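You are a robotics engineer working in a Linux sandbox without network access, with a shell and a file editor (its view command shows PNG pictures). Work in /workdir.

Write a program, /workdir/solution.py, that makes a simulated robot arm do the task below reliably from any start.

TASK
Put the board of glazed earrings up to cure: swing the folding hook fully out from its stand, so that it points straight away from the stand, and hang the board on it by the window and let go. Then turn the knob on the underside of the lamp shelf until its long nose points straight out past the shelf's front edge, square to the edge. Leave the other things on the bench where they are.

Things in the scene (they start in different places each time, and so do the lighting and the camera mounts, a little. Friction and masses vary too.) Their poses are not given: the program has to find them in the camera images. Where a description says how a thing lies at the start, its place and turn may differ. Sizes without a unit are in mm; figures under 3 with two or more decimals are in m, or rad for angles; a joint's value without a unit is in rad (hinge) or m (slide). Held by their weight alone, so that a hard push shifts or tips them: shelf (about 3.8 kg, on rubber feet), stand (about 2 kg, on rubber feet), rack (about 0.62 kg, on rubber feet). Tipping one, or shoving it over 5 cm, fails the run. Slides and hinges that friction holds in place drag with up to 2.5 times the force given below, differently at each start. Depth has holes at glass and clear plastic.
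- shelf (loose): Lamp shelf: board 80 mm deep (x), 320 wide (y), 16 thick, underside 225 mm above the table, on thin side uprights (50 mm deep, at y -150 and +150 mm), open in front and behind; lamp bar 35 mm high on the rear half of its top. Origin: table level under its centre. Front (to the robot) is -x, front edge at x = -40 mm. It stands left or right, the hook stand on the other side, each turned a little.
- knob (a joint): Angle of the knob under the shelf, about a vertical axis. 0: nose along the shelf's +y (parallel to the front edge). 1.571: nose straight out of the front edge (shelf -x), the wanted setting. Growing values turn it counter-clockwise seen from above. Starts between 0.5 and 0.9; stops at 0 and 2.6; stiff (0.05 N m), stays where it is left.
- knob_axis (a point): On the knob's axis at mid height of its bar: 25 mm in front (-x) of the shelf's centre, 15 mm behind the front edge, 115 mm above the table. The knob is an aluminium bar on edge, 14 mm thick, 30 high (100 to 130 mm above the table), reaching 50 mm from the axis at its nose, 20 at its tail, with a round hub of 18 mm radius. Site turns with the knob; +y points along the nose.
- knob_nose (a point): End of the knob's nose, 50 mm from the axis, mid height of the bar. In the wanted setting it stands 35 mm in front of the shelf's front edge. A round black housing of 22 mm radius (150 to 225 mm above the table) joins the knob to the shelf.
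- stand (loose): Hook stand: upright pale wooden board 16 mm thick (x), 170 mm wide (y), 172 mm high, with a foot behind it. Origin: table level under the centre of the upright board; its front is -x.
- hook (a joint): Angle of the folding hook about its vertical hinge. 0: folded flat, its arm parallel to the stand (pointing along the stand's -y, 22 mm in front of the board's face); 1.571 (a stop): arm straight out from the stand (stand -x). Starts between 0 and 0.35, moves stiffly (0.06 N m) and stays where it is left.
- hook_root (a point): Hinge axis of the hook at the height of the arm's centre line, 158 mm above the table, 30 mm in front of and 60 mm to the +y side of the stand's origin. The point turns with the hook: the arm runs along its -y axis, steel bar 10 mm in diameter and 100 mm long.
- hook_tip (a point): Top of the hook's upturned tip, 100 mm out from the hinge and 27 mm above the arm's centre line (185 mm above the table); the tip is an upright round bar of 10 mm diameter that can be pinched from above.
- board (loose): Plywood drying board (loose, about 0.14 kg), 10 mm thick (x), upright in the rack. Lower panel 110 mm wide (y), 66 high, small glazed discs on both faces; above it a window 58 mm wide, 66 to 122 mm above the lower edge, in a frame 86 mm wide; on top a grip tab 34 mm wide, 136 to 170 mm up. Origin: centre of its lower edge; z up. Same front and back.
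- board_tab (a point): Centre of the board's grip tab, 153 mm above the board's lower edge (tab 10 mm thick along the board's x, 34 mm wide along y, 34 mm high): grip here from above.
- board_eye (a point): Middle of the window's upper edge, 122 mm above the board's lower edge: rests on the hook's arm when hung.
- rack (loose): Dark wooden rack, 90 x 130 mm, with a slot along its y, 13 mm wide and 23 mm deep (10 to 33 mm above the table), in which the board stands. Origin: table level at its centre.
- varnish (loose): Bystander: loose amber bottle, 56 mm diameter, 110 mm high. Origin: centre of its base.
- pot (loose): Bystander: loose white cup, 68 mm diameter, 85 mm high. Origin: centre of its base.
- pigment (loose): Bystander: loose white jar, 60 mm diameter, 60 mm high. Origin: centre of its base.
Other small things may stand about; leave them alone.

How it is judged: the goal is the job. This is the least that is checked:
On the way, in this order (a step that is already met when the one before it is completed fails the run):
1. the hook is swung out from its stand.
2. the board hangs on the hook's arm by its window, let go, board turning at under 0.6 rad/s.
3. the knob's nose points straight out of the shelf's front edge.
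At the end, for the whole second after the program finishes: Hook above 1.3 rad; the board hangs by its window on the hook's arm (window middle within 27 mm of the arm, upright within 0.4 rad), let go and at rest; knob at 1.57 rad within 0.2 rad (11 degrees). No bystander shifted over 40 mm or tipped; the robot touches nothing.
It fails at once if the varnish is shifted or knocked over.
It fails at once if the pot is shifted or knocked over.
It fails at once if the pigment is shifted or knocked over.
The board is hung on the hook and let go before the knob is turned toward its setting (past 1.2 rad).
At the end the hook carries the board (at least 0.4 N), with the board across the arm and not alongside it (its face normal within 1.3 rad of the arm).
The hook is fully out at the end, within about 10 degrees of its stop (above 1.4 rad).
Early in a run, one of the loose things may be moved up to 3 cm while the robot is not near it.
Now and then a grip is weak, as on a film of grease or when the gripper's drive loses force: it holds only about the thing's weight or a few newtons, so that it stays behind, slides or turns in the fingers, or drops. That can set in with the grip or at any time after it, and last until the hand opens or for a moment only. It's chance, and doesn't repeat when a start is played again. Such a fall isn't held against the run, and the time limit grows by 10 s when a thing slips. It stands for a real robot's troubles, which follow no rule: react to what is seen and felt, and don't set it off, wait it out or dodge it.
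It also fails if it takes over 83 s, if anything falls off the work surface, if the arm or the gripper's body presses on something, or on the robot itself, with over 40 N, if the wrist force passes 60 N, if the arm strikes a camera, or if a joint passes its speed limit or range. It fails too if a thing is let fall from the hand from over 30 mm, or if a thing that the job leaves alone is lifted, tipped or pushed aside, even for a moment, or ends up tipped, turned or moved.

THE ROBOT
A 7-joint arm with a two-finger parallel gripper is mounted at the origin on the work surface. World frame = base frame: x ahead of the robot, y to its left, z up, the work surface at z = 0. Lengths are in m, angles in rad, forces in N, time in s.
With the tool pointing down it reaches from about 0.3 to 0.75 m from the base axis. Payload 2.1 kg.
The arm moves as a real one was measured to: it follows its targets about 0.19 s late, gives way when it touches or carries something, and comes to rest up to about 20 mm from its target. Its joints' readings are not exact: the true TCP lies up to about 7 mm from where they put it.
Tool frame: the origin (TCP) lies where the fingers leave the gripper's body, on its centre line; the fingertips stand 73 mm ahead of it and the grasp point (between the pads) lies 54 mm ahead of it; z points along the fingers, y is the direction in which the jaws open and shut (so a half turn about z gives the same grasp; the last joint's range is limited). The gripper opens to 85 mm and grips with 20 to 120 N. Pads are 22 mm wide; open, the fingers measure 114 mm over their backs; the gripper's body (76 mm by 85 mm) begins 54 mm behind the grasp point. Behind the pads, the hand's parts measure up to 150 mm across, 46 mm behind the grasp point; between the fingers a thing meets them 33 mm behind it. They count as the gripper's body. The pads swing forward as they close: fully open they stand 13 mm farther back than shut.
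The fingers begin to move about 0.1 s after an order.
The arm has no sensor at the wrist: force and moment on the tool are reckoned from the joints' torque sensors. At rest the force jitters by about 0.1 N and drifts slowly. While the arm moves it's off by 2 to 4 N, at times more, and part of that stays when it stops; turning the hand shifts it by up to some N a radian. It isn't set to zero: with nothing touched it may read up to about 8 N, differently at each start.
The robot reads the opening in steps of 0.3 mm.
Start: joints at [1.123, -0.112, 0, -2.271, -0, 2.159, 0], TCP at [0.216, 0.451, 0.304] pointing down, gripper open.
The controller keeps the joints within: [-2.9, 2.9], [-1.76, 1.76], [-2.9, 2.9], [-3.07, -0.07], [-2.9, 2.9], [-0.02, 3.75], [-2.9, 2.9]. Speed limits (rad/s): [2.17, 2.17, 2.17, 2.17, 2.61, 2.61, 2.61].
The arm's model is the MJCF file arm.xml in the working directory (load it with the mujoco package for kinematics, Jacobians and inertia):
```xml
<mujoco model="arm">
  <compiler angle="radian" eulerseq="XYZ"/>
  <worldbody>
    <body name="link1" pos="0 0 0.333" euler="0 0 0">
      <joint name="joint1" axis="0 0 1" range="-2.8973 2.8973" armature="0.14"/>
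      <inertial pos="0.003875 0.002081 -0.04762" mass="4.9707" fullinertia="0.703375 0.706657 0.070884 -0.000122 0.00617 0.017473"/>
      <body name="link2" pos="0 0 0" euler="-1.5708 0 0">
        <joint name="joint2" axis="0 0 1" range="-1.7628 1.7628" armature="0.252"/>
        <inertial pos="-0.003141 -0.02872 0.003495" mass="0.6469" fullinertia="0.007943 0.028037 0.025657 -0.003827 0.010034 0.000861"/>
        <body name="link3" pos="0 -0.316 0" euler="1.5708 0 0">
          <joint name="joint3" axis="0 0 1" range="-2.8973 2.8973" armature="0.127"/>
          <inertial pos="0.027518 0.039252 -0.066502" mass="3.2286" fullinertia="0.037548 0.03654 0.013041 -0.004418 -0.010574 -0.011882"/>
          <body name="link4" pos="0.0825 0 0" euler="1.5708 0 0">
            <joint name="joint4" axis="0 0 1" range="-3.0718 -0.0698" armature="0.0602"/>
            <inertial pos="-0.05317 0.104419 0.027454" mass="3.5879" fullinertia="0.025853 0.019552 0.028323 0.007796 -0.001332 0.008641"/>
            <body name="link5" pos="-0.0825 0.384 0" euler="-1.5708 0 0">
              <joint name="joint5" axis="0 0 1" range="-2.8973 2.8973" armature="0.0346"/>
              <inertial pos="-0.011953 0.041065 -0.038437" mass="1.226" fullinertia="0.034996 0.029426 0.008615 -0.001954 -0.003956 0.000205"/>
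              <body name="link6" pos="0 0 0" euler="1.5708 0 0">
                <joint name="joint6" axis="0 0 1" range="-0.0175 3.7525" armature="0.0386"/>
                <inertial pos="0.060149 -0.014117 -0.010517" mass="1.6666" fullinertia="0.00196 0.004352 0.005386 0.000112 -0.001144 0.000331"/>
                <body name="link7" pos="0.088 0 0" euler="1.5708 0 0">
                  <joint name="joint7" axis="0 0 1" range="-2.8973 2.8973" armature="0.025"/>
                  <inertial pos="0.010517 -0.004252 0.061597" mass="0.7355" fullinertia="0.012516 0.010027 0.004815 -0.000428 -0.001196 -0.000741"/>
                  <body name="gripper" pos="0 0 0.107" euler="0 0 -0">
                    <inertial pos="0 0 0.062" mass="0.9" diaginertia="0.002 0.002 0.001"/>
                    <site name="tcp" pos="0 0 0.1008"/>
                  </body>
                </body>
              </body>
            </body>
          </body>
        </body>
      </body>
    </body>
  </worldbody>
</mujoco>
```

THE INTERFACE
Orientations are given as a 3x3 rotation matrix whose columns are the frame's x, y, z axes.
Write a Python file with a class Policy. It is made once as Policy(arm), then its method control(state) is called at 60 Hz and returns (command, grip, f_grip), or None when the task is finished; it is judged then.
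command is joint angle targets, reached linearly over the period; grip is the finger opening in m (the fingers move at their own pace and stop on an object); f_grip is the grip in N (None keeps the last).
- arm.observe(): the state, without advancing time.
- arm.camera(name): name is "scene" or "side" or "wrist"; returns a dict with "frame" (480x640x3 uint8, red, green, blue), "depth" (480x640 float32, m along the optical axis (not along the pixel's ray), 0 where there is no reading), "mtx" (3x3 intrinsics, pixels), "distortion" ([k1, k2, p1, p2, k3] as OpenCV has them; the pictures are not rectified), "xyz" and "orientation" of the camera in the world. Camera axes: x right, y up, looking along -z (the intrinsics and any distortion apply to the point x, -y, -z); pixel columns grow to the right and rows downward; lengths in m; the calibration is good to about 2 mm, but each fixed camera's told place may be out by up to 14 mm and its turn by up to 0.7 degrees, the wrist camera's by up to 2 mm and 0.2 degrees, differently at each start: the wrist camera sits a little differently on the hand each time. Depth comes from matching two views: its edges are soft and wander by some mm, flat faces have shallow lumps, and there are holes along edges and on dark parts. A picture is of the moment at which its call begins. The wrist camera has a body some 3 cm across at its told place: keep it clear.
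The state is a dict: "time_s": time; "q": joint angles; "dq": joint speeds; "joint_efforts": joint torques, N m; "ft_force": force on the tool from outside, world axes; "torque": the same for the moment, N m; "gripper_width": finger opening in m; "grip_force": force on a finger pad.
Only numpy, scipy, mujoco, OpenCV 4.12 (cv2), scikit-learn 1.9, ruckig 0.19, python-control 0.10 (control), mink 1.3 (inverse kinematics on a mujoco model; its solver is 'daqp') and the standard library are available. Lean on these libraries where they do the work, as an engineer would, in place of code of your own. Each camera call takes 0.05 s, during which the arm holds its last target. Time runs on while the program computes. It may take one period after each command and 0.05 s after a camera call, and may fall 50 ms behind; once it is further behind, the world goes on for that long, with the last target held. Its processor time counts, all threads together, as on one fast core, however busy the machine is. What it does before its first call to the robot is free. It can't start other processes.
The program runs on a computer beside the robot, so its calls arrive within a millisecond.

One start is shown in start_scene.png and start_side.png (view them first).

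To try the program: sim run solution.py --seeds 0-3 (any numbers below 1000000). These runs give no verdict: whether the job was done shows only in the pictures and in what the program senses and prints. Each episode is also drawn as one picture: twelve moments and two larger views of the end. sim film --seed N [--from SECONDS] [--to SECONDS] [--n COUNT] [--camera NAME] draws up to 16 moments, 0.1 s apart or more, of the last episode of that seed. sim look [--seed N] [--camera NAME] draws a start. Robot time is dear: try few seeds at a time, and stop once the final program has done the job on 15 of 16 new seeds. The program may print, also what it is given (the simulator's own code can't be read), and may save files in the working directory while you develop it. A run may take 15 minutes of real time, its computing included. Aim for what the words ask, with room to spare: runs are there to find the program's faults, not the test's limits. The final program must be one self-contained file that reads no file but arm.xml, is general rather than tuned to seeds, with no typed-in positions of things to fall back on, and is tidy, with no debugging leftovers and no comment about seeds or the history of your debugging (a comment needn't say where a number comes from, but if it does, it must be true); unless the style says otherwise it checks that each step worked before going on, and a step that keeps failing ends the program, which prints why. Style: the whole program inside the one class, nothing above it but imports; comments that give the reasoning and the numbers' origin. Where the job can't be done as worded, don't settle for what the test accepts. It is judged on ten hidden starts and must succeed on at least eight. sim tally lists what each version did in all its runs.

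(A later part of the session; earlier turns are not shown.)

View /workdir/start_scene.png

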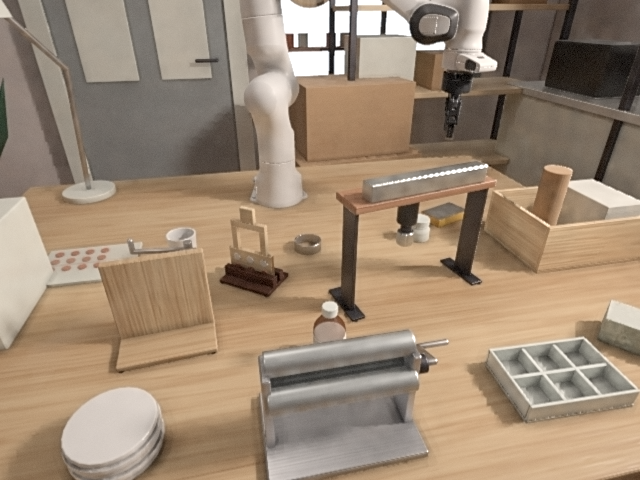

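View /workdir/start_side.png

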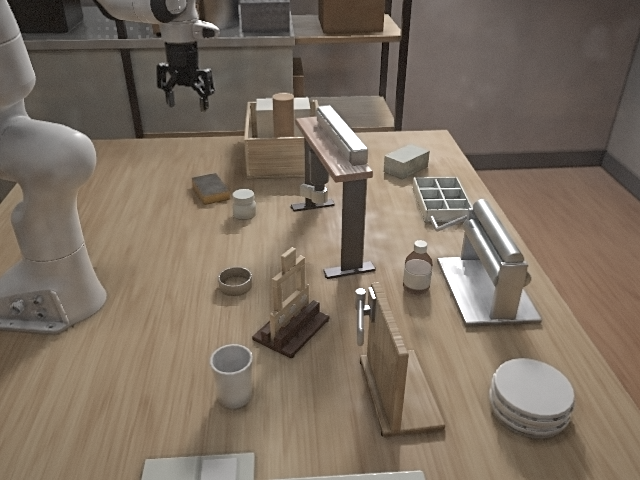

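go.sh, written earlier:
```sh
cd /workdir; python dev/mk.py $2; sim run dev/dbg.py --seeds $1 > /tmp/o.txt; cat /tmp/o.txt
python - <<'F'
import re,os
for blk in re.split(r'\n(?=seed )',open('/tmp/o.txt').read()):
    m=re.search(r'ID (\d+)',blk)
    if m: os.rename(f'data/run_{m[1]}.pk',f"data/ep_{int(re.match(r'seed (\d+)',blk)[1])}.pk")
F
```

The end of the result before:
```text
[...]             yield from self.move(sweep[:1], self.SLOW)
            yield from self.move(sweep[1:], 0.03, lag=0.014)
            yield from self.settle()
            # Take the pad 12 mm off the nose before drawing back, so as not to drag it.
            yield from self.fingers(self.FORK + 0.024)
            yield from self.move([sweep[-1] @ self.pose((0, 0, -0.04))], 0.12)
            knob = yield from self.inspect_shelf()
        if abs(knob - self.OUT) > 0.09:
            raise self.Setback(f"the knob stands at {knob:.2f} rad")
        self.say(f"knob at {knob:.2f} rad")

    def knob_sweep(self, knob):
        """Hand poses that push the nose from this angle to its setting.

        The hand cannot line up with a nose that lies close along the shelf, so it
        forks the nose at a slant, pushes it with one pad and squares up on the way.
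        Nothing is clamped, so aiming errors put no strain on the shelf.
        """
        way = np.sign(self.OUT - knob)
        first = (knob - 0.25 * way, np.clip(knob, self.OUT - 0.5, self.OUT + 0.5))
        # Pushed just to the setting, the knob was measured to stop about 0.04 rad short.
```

```bash
cd /workdir && sed -n 520,1000p solution.py; cat dev/go.sh dev/ed.py; ls dev
```

View /workdir/pics/film_83_2001.png

View /workdir/pics/film_83_2005.png

```text
        # Pushed just to the setting, the knob was measured to stop about 0.04 rad short.
        last = (self.OUT + 0.04 * way, self.OUT)
        sweep = []
        for angle, heading in np.linspace(first, last, 16):
            # The pad bears on the nose's corner, 50 mm out and 7 mm aside.
            slant = angle - heading
            aside = 0.05 * np.sin(slant) + way * (self.FORK / 2 - 0.007 * np.cos(slant))
            # The pad draws out with that corner: made to slide on it, the corner would
            # jam. From 43 mm out the fingers miss the hub.
            corner = 0.05 * np.cos(slant) + way * 0.007 * np.sin(slant)
            out = max(corner + 0.008, 0.043)
            # Tilted 40 degrees, the hand's body stays clear of the shelf's edge.
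            sweep.append(self.joint_frame(self.SHELF, self.shelf, heading)
                         @ self.hand((-aside, out, 0.122), -np.pi / 2, 0.7))
        return sweep

    def knob_view(self):
        return self.view(self.shelf, (-0.035, 0, 0.125), 0.65, 0.27)

    def inspect_shelf(self):
        """Measure the shelf's pose; returns the knob's angle."""
        self.grip = self.OPEN
        yield from self.move([self.knob_view()], 0.25)
        points = yield from self.wrist_cloud()
        points = points[points[:, 2] > 0.04]
        rough, _ = self.fit(points, self.SHELF, self.shelf, "xyZ", 1.0, (0.03, 0.01))
        self.shelf, knob = self.fit_jointed(points, self.SHELF, rough, "knob")
        # Seen end-on, the nose shows narrower than it is and the fit has play:
        # centre it on the points of its top face.
        x, y, z = self.apply(np.linalg.inv(self.joint_frame(self.SHELF, self.shelf, knob)), points).T
        top = (abs(x) < 0.012) & (y > 0.025) & (y < 0.055) & (abs(z - 0.130) < 0.003)
        if abs(knob - self.OUT) < 0.3 and top.sum() > 10:
            knob -= x[top].mean() / y[top].mean()
        return knob

    # ======================================================================
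    # Vision
    # ======================================================================
    def cloud(self, name, steep=10):
        """A camera's depth as points in its own frame, and its told pose."""
        shot = self.arm.camera(name)
        if name not in self.rays:
            pixels = np.mgrid[0:480:2, 0:640:2][::-1].reshape(2, -1).T.astype(float)
            xy = cv2.undistortPoints(pixels[:, None].copy(), np.array(shot["mtx"]),
                                     np.array(shot["distortion"], float))[:, 0]
            self.rays[name] = np.c_[xy[:, 0], -xy[:, 1], -np.ones(len(xy))]
        # Depth smears across outlines: drop pixels whose neighbours differ by
        # more than `steep` pixel widths, steeper than any face worth seeing.
        depth, kernel = shot["depth"], np.ones((3, 3), np.uint8)
        spread = cv2.dilate(depth, kernel) - cv2.erode(np.where(depth > 0, depth, 9), kernel)
        good = ((depth > 0) & (spread < steep * depth / shot["mtx"][0][0]))[::2, ::2].ravel()
        points = self.rays[name][good] * depth[::2, ::2].reshape(-1, 1)[good]
        return points, self.matrix(shot["orientation"], shot["xyz"])

    def fixed_cloud(self, name):
        """World points, levelled on the table to take out part of the mount's error."""
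        points, camera = self.cloud(name)
        points = self.apply(camera, points)
        near = np.linalg.norm(points[:, :2], axis=1) < 0.8
        table = points[near & (abs(points[:, 2]) < 0.04)][::20]
        plane = least_squares(lambda p: table[:, :2] @ p[:2] + p[2] - table[:, 2],
                              np.zeros(3), loss="cauchy", f_scale=0.003).x
        points[:, 2] -= points[:, :2] @ plane[:2] + plane[2]
        return self.thin(points[points[:, 2] < 0.3], 0.005)

    def wrist_cloud(self, steep=10):
        """Come to rest, then return the world points seen, without the hand's own."""
        yield from self.wait(0.1)
        points = self.apply(self.eye_in_hand, self.cloud("wrist", steep)[0])
        x, y, z = abs(points[:, 0]), abs(points[:, 1]), points[:, 2]
        own = (y < 0.09) & (((x < 0.014) & (z < 0.023)) | ((x < 0.06) & (z < -0.01)))
        hand = self.fk(self.q)
        self.eye = (hand @ self.eye_in_hand)[:3, 3]
        points = self.apply(hand, points[~own])
        return self.thin(points[points[:, 2] > -0.02], 0.002)

    @staticmethod
    def thin(points, cell):
        """One point per cube, so that near surfaces do not outvote far ones."""
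        keys = np.floor(points / cell).astype(np.int64) @ (1, 1 << 20, 1 << 40)
        return points[np.unique(keys, return_index=True)[1]]

    def loose(self, points):
        """The points that are on neither the table, the stand nor the shelf."""
        points = points[points[:, 2] > 0.005]
        return points[(self.distance(self.STAND, self.stand, points, self.hook) > 0.005)
                      & (self.distance(self.SHELF, self.shelf, points, self.OUT) > 0.015)]

    def part_distance(self, parts, frame, points, eye=None):
        """Signed distance from the nearest part. Given the camera's place, only the
        faces of boxes that it can see count, so that a thin board's near face
        cannot be mistaken for its far one."""
        parts = np.array(parts) / 1000
        centre, half = parts[:, :3].T[..., None], parts[:, 3:6].T[..., None]
        local = ((points - frame[:3, 3]) @ frame[:3, :3]).T[:, None] - centre
        beyond = abs(local) - half

        def corner(a, b):
            outside = np.sqrt(np.maximum(a, 0) ** 2 + np.maximum(b, 0) ** 2)
            return outside + np.minimum(np.maximum(a, b), 0)

        gap = corner(corner(*beyond[:2]) - parts[:, 6, None], beyond[2]) - parts[:, 7, None]
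        if eye is not None:
            eye = ((eye - frame[:3, 3]) @ frame[:3, :3])[:, None, None] - centre
            outside = np.maximum(beyond, 0) ** 2
            to_face = (local - np.sign(eye) * half) ** 2 + outside.sum(axis=0) - outside
            to_face = np.sqrt(np.where(abs(eye) > half, abs(to_face), 1).min(axis=0))
            gap = np.where(parts[:, 6:].any(axis=1)[:, None], gap, to_face)
        return gap.min(axis=0)

    def distance(self, thing, frame, points, angle=None, eye=None):
        """Distance of points from a thing; its moving arm counts if given an angle."""
        gap = self.part_distance(thing["body"], frame, points, eye)
        if angle is None:
            return gap
        arm = self.joint_frame(thing, frame, angle)
        return np.minimum(gap, self.part_distance(thing["arm"], arm, points, eye))

    def clearance(self, thing, frames, points):
        """How near a thing comes to the points in any of these poses. The fifth
        nearest point counts, so that a stray one does not decide."""
        points = self.thin(points, 0.003)
        gaps = np.min([self.distance(thing, frame, points) for frame in frames], axis=0)
        return np.sort(np.r_[gaps, np.ones(5)])[4]

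    def fit(self, points, thing, frame, free, angle=None, scales=(0.008, 0.002)):
        """Robust fit of a thing's pose to the points near it, coarse to fine.

        free names the freedoms in the thing's frame: xyz shift, XYZ turn, and
        'a' for its joint. Turns are in units of 0.1 m of arc to weigh like shifts.
        """
        index = ["xyzXYZa".index(c) for c in free]

        def changed(p):
            step = np.zeros(7)
            step[index] = p
            turn = Rotation.from_rotvec(step[3:6] * 10).as_matrix()
            return frame @ self.matrix(turn, step[:3]), None if angle is None else angle + step[6] * 10

        def residual(p):
            moved, turned = changed(p)
            return np.r_[self.distance(thing, moved, near, turned, self.eye), 0.1 * p]

        points = points[np.linalg.norm(points[:, :2] - frame[:2, 3], axis=1) < 0.25]
        for scale in scales:
            near = points[self.distance(thing, frame, points, angle) < 3 * scale]
            near = near[::1 + len(near) // (2500 if scale < 0.004 else 600)]
            frame, angle = changed(least_squares(residual, np.zeros(len(index)), loss="cauchy", f_scale=scale,
                                                 x_scale=0.01, ftol=1e-4, max_nfev=15).x)
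        return frame, angle

    def coverage(self, points, thing, frame, lowest=0.04):
        """Share of the thing's bulk, from this far up it, that has points on it."""
        probes = []
        for part in np.array(thing["body"]) / 1000:
            axes = [np.linspace(c - h, c + h, 3 + int(h / 0.008))[1:-1] for c, h in zip(part[:3], part[3:6])]
            probes.append(np.stack(np.meshgrid(*axes), -1).reshape(-1, 3))
        probes = np.vstack(probes)
        probes = self.apply(frame, probes[probes[:, 2] > lowest])
        points = points[np.linalg.norm(points - probes.mean(axis=0), axis=1) < 0.25]
        # The probes lie up to 8 mm under the face that is seen; 6 mm is for noise.
        return np.mean(cKDTree(points).query(probes, distance_upper_bound=0.014)[0] < 1)

    def find(self, points, thing, name, guess=None):
        """Pose of an upright thing: try it on each blob of a level slice, keep the best."""
        # Only the shelf reaches 215 mm. From 120 to 150 mm the stand and the board
        # are above the bystanders and below the hook. In recorded pictures the wrong
        # things scored up to 0.7, the stand and the board over 0.9, and the shelf,
        # much of which is always hidden, over 0.6.
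        low, high, best_score = (0.215, 0.29, 0.45) if thing is self.SHELF else (0.12, 0.15, 0.72)
        points = points[points[:, 2] > 0.04]
        if guess is not None:
            points = points[np.linalg.norm(points[:, :2] - guess[:2, 3], axis=1) < 0.16]
        flat = self.thin(points[(points[:, 2] > low) & (points[:, 2] < high)] * (1, 1, 0), 0.004)[:, :2]
        labels = DBSCAN(eps=0.014, min_samples=3).fit_predict(flat) if len(flat) else []
        best = None
        for label in set(labels) - {-1}:
            centre, size, degrees = cv2.minAreaRect(flat[labels == label].astype(np.float32))
            yaw = np.radians(degrees) + (np.pi / 2 if size[0] > size[1] else 0)
            # Things face the robot: their x points away from it.
            yaw = (yaw + np.pi / 2) % np.pi - np.pi / 2
            if max(size) < 0.02 or abs(yaw) > 1.1:
                continue
            frame = self.pose((*centre, 0.010 if thing is self.BOARD else 0), yaw)
            frame, _ = self.fit(points, thing, frame, "xyZ", scales=(0.015, 0.006))
            # A look-alike that is too big leaves points standing around the fit.
            gaps = self.distance(thing, frame, points[points[:, 2] > 0.09])
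            score = self.coverage(points, thing, frame) * np.sum(gaps < 0.012) / max(np.sum(gaps < 0.035), 1)
            if score > best_score:
                best, best_score = frame, score
        if best is None:
            raise self.Setback(f"cannot see the {name}")
        return best

    def find_fallen(self, points, spot, radius):
        """Pose of the board at any slant: try its outline on every flat patch."""
        sparse = self.thin(points[np.linalg.norm(points[:, :2] - spot[:2, 3], axis=1) < radius], 0.004)
        if len(sparse) < 200:
            raise self.Setback("cannot see the board")
        around = sparse[cKDTree(sparse).query(sparse, 16)[1]]
        around -= around.mean(axis=1, keepdims=True)
        normals = np.linalg.eigh(around.transpose(0, 2, 1) @ around)[1][..., 0]
        normals *= np.sign(np.sum(normals * (self.eye - sparse), axis=1))[:, None]
        labels = DBSCAN(eps=0.007, min_samples=5).fit_predict(np.c_[sparse, 0.015 * normals])
        best, best_score = None, 0.6
        for label in set(labels) - {-1}:
            patch = sparse[labels == label]
            # The board's face, 112 cm2, fills some 700 cells of 4 mm.
            if len(patch) < 200:
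                continue
            axes = np.linalg.eigh(np.cov(patch.T))[1]
            axes[:, 0] *= np.sign(axes[:, 0] @ (patch[0] - self.eye))
            axes[:, 1] = np.cross(axes[:, 2], axes[:, 0])
            plane = self.matrix(axes, patch.mean(axis=0))
            patch = patch[::1 + len(patch) // 200]
            # The face is 5 mm off the board's middle and its centroid 64 mm up.
            tries = [plane @ self.matrix(Rotation.from_rotvec((turn, 0, 0)).as_matrix(), 0)
                     @ self.pose((0.005, 0, shift - 0.064))
                     for turn in np.arange(0, 2 * np.pi, np.pi / 16) for shift in (-0.025, 0, 0.025)]
            tries.sort(key=lambda frame: np.sum(np.minimum(abs(self.distance(self.BOARD, frame, patch)), 0.01)))
            for frame in tries[:3]:
                frame = self.fit(patch, self.BOARD, frame, "yzX", scales=(0.008,))[0]
                if self.coverage(sparse, self.BOARD, frame, 0.0) < best_score:
                    continue
                frame = self.fit(sparse, self.BOARD, frame, "xyzXYZ", scales=(0.003, 0.002))[0]
                on_face = np.mean(abs(self.distance(self.BOARD, frame, patch)) < 0.003)
                score = on_face * self.coverage(sparse, self.BOARD, frame, 0.0)
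                # A solid plate has points where the board has its window.
                in_window = np.sum(self.part_distance([(0, 0, 94, 8, 20, 18, 0, 0)], frame, patch) < 0)
                if score > best_score and in_window < 5:
                    best, best_score = frame, score
        if best is None:
            raise self.Setback("cannot see the board")
        return self.fit(points, self.BOARD, best, "xyzXYZ", scales=(0.002,))[0]

    def fit_jointed(self, points, thing, frame, name):
        """Pose and joint angle: scan the joint's travel, then refine both together."""
        points = points[points[:, 2] > 0.06]
        frame, _ = self.fit(points, thing, frame, "xyzZ", scales=(0.012, 0.004))
        pivot = self.joint_frame(thing, frame, 0.0)[:2, 3]
        spare = points[np.linalg.norm(points[:, :2] - pivot, axis=1) < 0.12]
        spare = spare[self.distance(thing, frame, spare) > 0.005]
        angles = np.arange(-0.1, thing["travel"] + 0.15, 0.06)
        # The first part of each moving arm is its long bar.
        hits = [np.sum(abs(self.part_distance(thing["arm"][:1], self.joint_frame(thing, frame, a), spare)) < 0.004)
                for a in angles]
        if max(hits) < 25:
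            raise self.Setback(f"cannot see the {name}")
        return self.fit(points, thing, frame, "xyzZa", angles[np.argmax(hits)], (0.004, 0.002))

    # ======================================================================
    # Geometry
    # ======================================================================
    @staticmethod
    def matrix(rotation, xyz):
        frame = np.eye(4)
        frame[:3, :3], frame[:3, 3] = rotation, xyz
        return frame

    @staticmethod
    def apply(frame, points):
        return points @ frame[:3, :3].T + frame[:3, 3]

    def pose(self, xyz=(0, 0, 0), yaw=0.0, pitch=0.0):
        return self.matrix(Rotation.from_euler("ZY", [yaw, pitch]).as_matrix(), xyz)

    def hand(self, xyz, heading=0.0, tilt=0.0):
        """Fingers down and tilted towards the heading, jaws across it, camera behind."""
        return self.pose(xyz, heading, -tilt) @ np.diag([1, -1, -1, 1])

    def raised(self, frame, height):
        return self.pose((0, 0, height)) @ frame

    def at_least(self, frame, height):
        return self.raised(frame, max(height - frame[2, 3], 0))

    def joint_frame(self, thing, frame, angle):
        return frame @ self.pose((*thing["pivot"], 0), thing["sense"] * angle)

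    def view(self, frame, target, tilt, distance):
        """Hand pose that looks at a point of a thing from its front."""
        hand = self.hand((0, 0, 0), np.arctan2(frame[1, 0], frame[0, 0]), tilt)
        seen = hand @ self.eye_in_hand @ (0, 0, -distance, 1)
        hand[:3, 3] = (frame @ (*target, 1) - seen)[:3]
        return hand

    def fk(self, q):
        self.data.qpos[:] = q
        mujoco.mj_kinematics(self.model, self.data)
        rotation = self.data.site_xmat[0].reshape(3, 3)
        return self.matrix(rotation, self.data.site_xpos[0] + self.GRASP_AHEAD * rotation[:, 2])

    def ik(self, hand, q, steps=2):
        """Joint angles for a hand pose, found from q."""
        tcp = self.matrix(hand[:3, :3], hand[:3, 3] - self.GRASP_AHEAD * hand[:3, 2])
        self.reach_task.set_target(mink.SE3.from_matrix(tcp))
        self.config.update(q)
        for _ in range(steps):
            step = mink.solve_ik(self.config, [self.reach_task, self.posture_task], 1.0, "daqp",
                                 damping=1e-4, limits=self.limits)
            self.config.integrate_inplace(step / max(1.0, abs(step).max() / 0.4), 1.0)
        return self.config.q

    def keep_posture(self, q):
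        """Spend the arm's spare freedom on keeping the shoulder's joints near q."""
        self.posture_task.set_cost([0.01, 0.01, 0.01, 0, 0, 0, 0])
        self.posture_task.set_target(q)

    def plan(self, way, q, speed, stride=0.015):
        """Joint angles along straight lines through the poses, and the time of each."""
        here = self.fk(q)
        knots, times = [q], [0.0]
        for there in way:
            shift = (there - here)[:3, 3]
            turn = Rotation.from_matrix(there[:3, :3] @ here[:3, :3].T).as_rotvec()
            count = 1 + int(max(np.linalg.norm(shift), np.linalg.norm(turn) / 4) / stride)
            for u in np.arange(1, count + 1) / count:
                rotation = Rotation.from_rotvec(u * turn).as_matrix() @ here[:3, :3]
                knots.append(self.ik(self.matrix(rotation, here[:3, 3] + u * shift), knots[-1]))
                times.append(times[-1] + max(np.linalg.norm(shift) / count / speed, 1e-4,
                                             abs(knots[-1] - knots[-2]).max() / self.JOINT_SPEED))
            here = there
            if abs(self.fk(knots[-1]) - there).max() > 0.005:
                raise self.OutOfReach("out of reach")
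        return np.array(knots), times

    # ======================================================================
    # Motion
    # ======================================================================
    def travel(self, target, height=None, speed=FAST, then=()):
        """Go to a pose from which the poses in `then` can be reached. For more than
        a short hop, pass over everything on the bench."""
        start = self.fk(self.goal)
        way = [target]
        if height is not None or np.linalg.norm((target - start)[:2, 3]) > 0.13:
            way = [self.at_least(p, height or self.TRAVEL_Z) for p in (start, target)] + way
        try:
            knots, times = self.plan(way, self.goal, speed)
            self.plan(then, knots[-1], speed, 0.04)
        except self.OutOfReach:
            yield from self.reconfigure([target, *then], max(height or 0, self.TRAVEL_Z + 0.03))
        else:
            yield from self.follow(knots, times, speed)

    def reconfigure(self, way, height=TRAVEL_Z + 0.03):
        """Travel to the first of some poses, in the arm posture that suits them all.

        With the hand tilted outward and the elbow straight up, joints 5 and 7 line
        up and the hand cannot be turned. So postures with the elbow swung aside are
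        tried too, and the one that needs the least joint travel is taken.
        """
        start = self.fk(self.goal)
        lift, lift_times = self.plan([self.at_least(start, height)], self.goal, self.FAST)
        above = self.at_least(way[0], height)
        bearing = np.arctan2(above[1, 3], above[0, 3])
        best, least = None, np.inf
        for swing, lean, wrist in np.ndindex(3, 2, 3):
            swing, wrist = 1.1 * (swing - 1), 1.2 * (wrist - 1)
            q = np.array([bearing - swing, -0.3 - 0.5 * lean, swing, -2.4, wrist, 2.5, 0])
            ahead = self.fk(q)[:3, :3].T @ above[:3, 0]
            q[6] = np.clip(np.arctan2(ahead[1], ahead[0]), -2.6, 2.6)
            self.keep_posture(q)
            q = self.ik(above, q, 14)
            self.keep_posture(q)
            if abs(self.fk(q) - above).max() > 0.005:
                continue
            with suppress(self.OutOfReach):
                knots, _ = self.plan(way, q, self.FAST, 0.04)
                # The change of posture is a straight line in joint space: it must not dip.
                lowest = min(self.fk(k)[2, 3] for k in np.linspace(lift[-1], q, 12))
                margin = np.minimum(knots - self.model.jnt_range[:, 0], self.model.jnt_range[:, 1] - knots).min()
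                cost = (abs(np.diff(knots, axis=0)).max(axis=1).sum() + 0.5 * abs(q - lift[-1]).max()
                        + 10 * max(0.25 - margin, 0))
                if lowest > height - 0.04 and cost < least:
                    best, least = q, cost
        self.keep_posture(self.goal if best is None else best)
        if best is None:
            raise self.OutOfReach("out of reach")
        descent, descent_times = self.plan(way[:1], best, self.FAST)
        change = max(abs(best - lift[-1]).max() / self.JOINT_SPEED,
                     np.linalg.norm((above - start)[:2, 3]) / self.FAST, 0.1)
        times = np.r_[lift_times, np.add(descent_times, lift_times[-1] + change)]
        yield from self.follow(np.vstack([lift, descent]), times, self.FAST)

    def move(self, way, speed, **options):
        yield from self.follow(*self.plan(way, self.goal, speed), speed, **options)

    def follow(self, knots, times, speed, soft=False, guard=True, lag=0.007):
        """Run through timed joint angles, with ramps and corners smoothed in time.

        soft is for moves in contact: errors are then left to the arm's spring
        instead of being driven out against the thing.
        """
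        blend = 0.06 + 0.12 * speed
        clock = np.arange(-2.5 * blend - self.LEAD / self.RATE, times[-1] + 2.5 * blend + 0.03, 1 / self.RATE)
        path = np.stack([np.interp(clock, times, joint) for joint in knots.T], axis=1)
        path = gaussian_filter1d(path, blend * self.RATE, axis=0, mode="nearest", truncate=2.5)
        rate = np.gradient(path, axis=0) * self.RATE
        accel = np.gradient(rate, axis=0) * self.RATE

        self.soft = soft
        at_rest = self.state["ft_force"].copy()
        push = np.zeros(3)
        for now in range(len(path)):
            ahead = min(now + self.LEAD, len(path) - 1)
            self.goal = path[now]
            self.drive(path[ahead], rate[ahead], accel[ahead])
            yield
            self.check_grip()
            push += 0.25 * (self.state["ft_force"] - at_rest - push)
            # Slow free moves track within about 2 mm, so lagging shows a touch
            # sooner than the force does.
            stalled = not soft and speed <= self.SLOW and self.behind() > lag
            if guard and (np.linalg.norm(push) > self.BUMP or stalled):
                self.trail = path[:now + 1]
                raise self.Setback("the hand ran into something")

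    def drive(self, q, rate, accel):
        """Set the target ahead of q by the stretch that the arm's spring will need."""
        model, data = self.model, self.data
        data.qpos[:] = q
        mujoco.mj_forward(model, data)
        flange = model.body("gripper").id
        jac, inertial = np.zeros((6, 7)), np.zeros(7)
        mujoco.mj_jac(model, data, jac[:3], jac[3:], data.xpos[flange], flange)
        mujoco.mj_mulM(model, data, inertial, accel)
        gravity = data.qfrc_bias
        # Friction is overcome in the direction of travel or, at rest, of the error.
        # The gains are kept low because of the dead time.
        error = np.zeros(7) if self.soft else self.goal - self.q
        self.trim = np.clip(self.trim + 1.5 * error / self.RATE, -0.02, 0.02)
        torque = (inertial + self.JOINT_D * rate + jac.T @ (self.TOOL_D * (jac @ rate))
                  + self.LOAD[0] + self.LOAD[1] * gravity
                  + (self.FRICTION[0] + self.FRICTION[1] * abs(gravity)) * np.tanh((rate + 3 * error) / 0.015))
        stretch = np.linalg.solve(np.diag(self.JOINT_K) + jac.T * self.TOOL_K @ jac, torque)
        command = q + stretch + self.trim + 0.5 * error - self.JOINT_ZERO
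        self.command = np.clip(command, *model.jnt_range.T)

    def wait(self, seconds):
        for _ in range(round(seconds * self.RATE)):
            self.drive(self.goal, np.zeros(7), np.zeros(7))
            yield

    def behind(self):
        return np.linalg.norm((self.fk(self.q) - self.fk(self.goal))[:3, 3])

    def settle(self):
        """Wait, at most 0.6 s, until the hand is within 1 mm of its goal."""
        for _ in range(12):
            if self.behind() < 0.001:
                return
            yield from self.wait(0.05)

    def fingers(self, width, force=None):
        """Open or close with the arm yielding; returns the opening once it is steady."""
        self.grip, self.force, self.soft = min(width, self.OPEN), force or self.force, True
        yield from self.wait(0.2)
        for _ in range(20):
            before = self.state["gripper_width"]
            yield from self.wait(0.08)
            if abs(self.state["gripper_width"] - before) < 0.0005:
                break
        return self.state["gripper_width"]

    def ease_open(self):
        """Slacken and part the jaws slowly at first: snapping them open flicks the board."""
        self.force, self.soft = 20.0, True
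        yield from self.wait(0.15)
        shut = self.state["gripper_width"]
        for gap in np.linspace(-0.001, 0.004, 24):
            self.grip = max(shut + gap, 0.0)
            yield from self.wait(1 / self.RATE)
        yield from self.fingers(shut + 0.023)
cd /workdir; python dev/mk.py $2; sim run dev/dbg.py --seeds $1 > /tmp/o.txt; cat /tmp/o.txt
python - <<'F'
import re,os
for blk in re.split(r'\n(?=seed )',open('/tmp/o.txt').read()):
    m=re.search(r'ID (\d+)',blk)
    if m: os.rename(f'data/run_{m[1]}.pk',f"data/ep_{int(re.match(r'seed (\d+)',blk)[1])}.pk")
F
s=open('/workdir/solution.py').read()
def R(a,b):
    global s
    assert s.count(a)==1,(s.count(a),a)
    s=s.replace(a,b)
def B(a,b,new):
    global s
    assert s.count(a)==1,(s.count(a),a)
    i=s.index(a);j=s.index(b,i);s=s[:i]+new+s[j:]
def W(): open('/workdir/solution.py','w').write(s)
armsim.py
cal.py
cal2.py
dbg.py
drop.txt
dry.py
e1.py
e10.py
e11.py
e12.py
e13.py
e14.py
e15.py
e16.py
e2.py
e3.py
e4.py
e5.py
e6.py
e7.py
e8.py
e9.py
ed.py
flat.txt
go.sh
grab.py
hook.txt
ident.py
ident2.py
lean.txt
lg.py
mk.py
ov.py
replay.py
survey.py
t_12.py
t_cap.py
t_edge.py
t_find.py
t_find2.py
t_lean.py
t_pick.py
t_track.py
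u.py
v1.py
v2.py
v3.py
v4.py
v5.py
```

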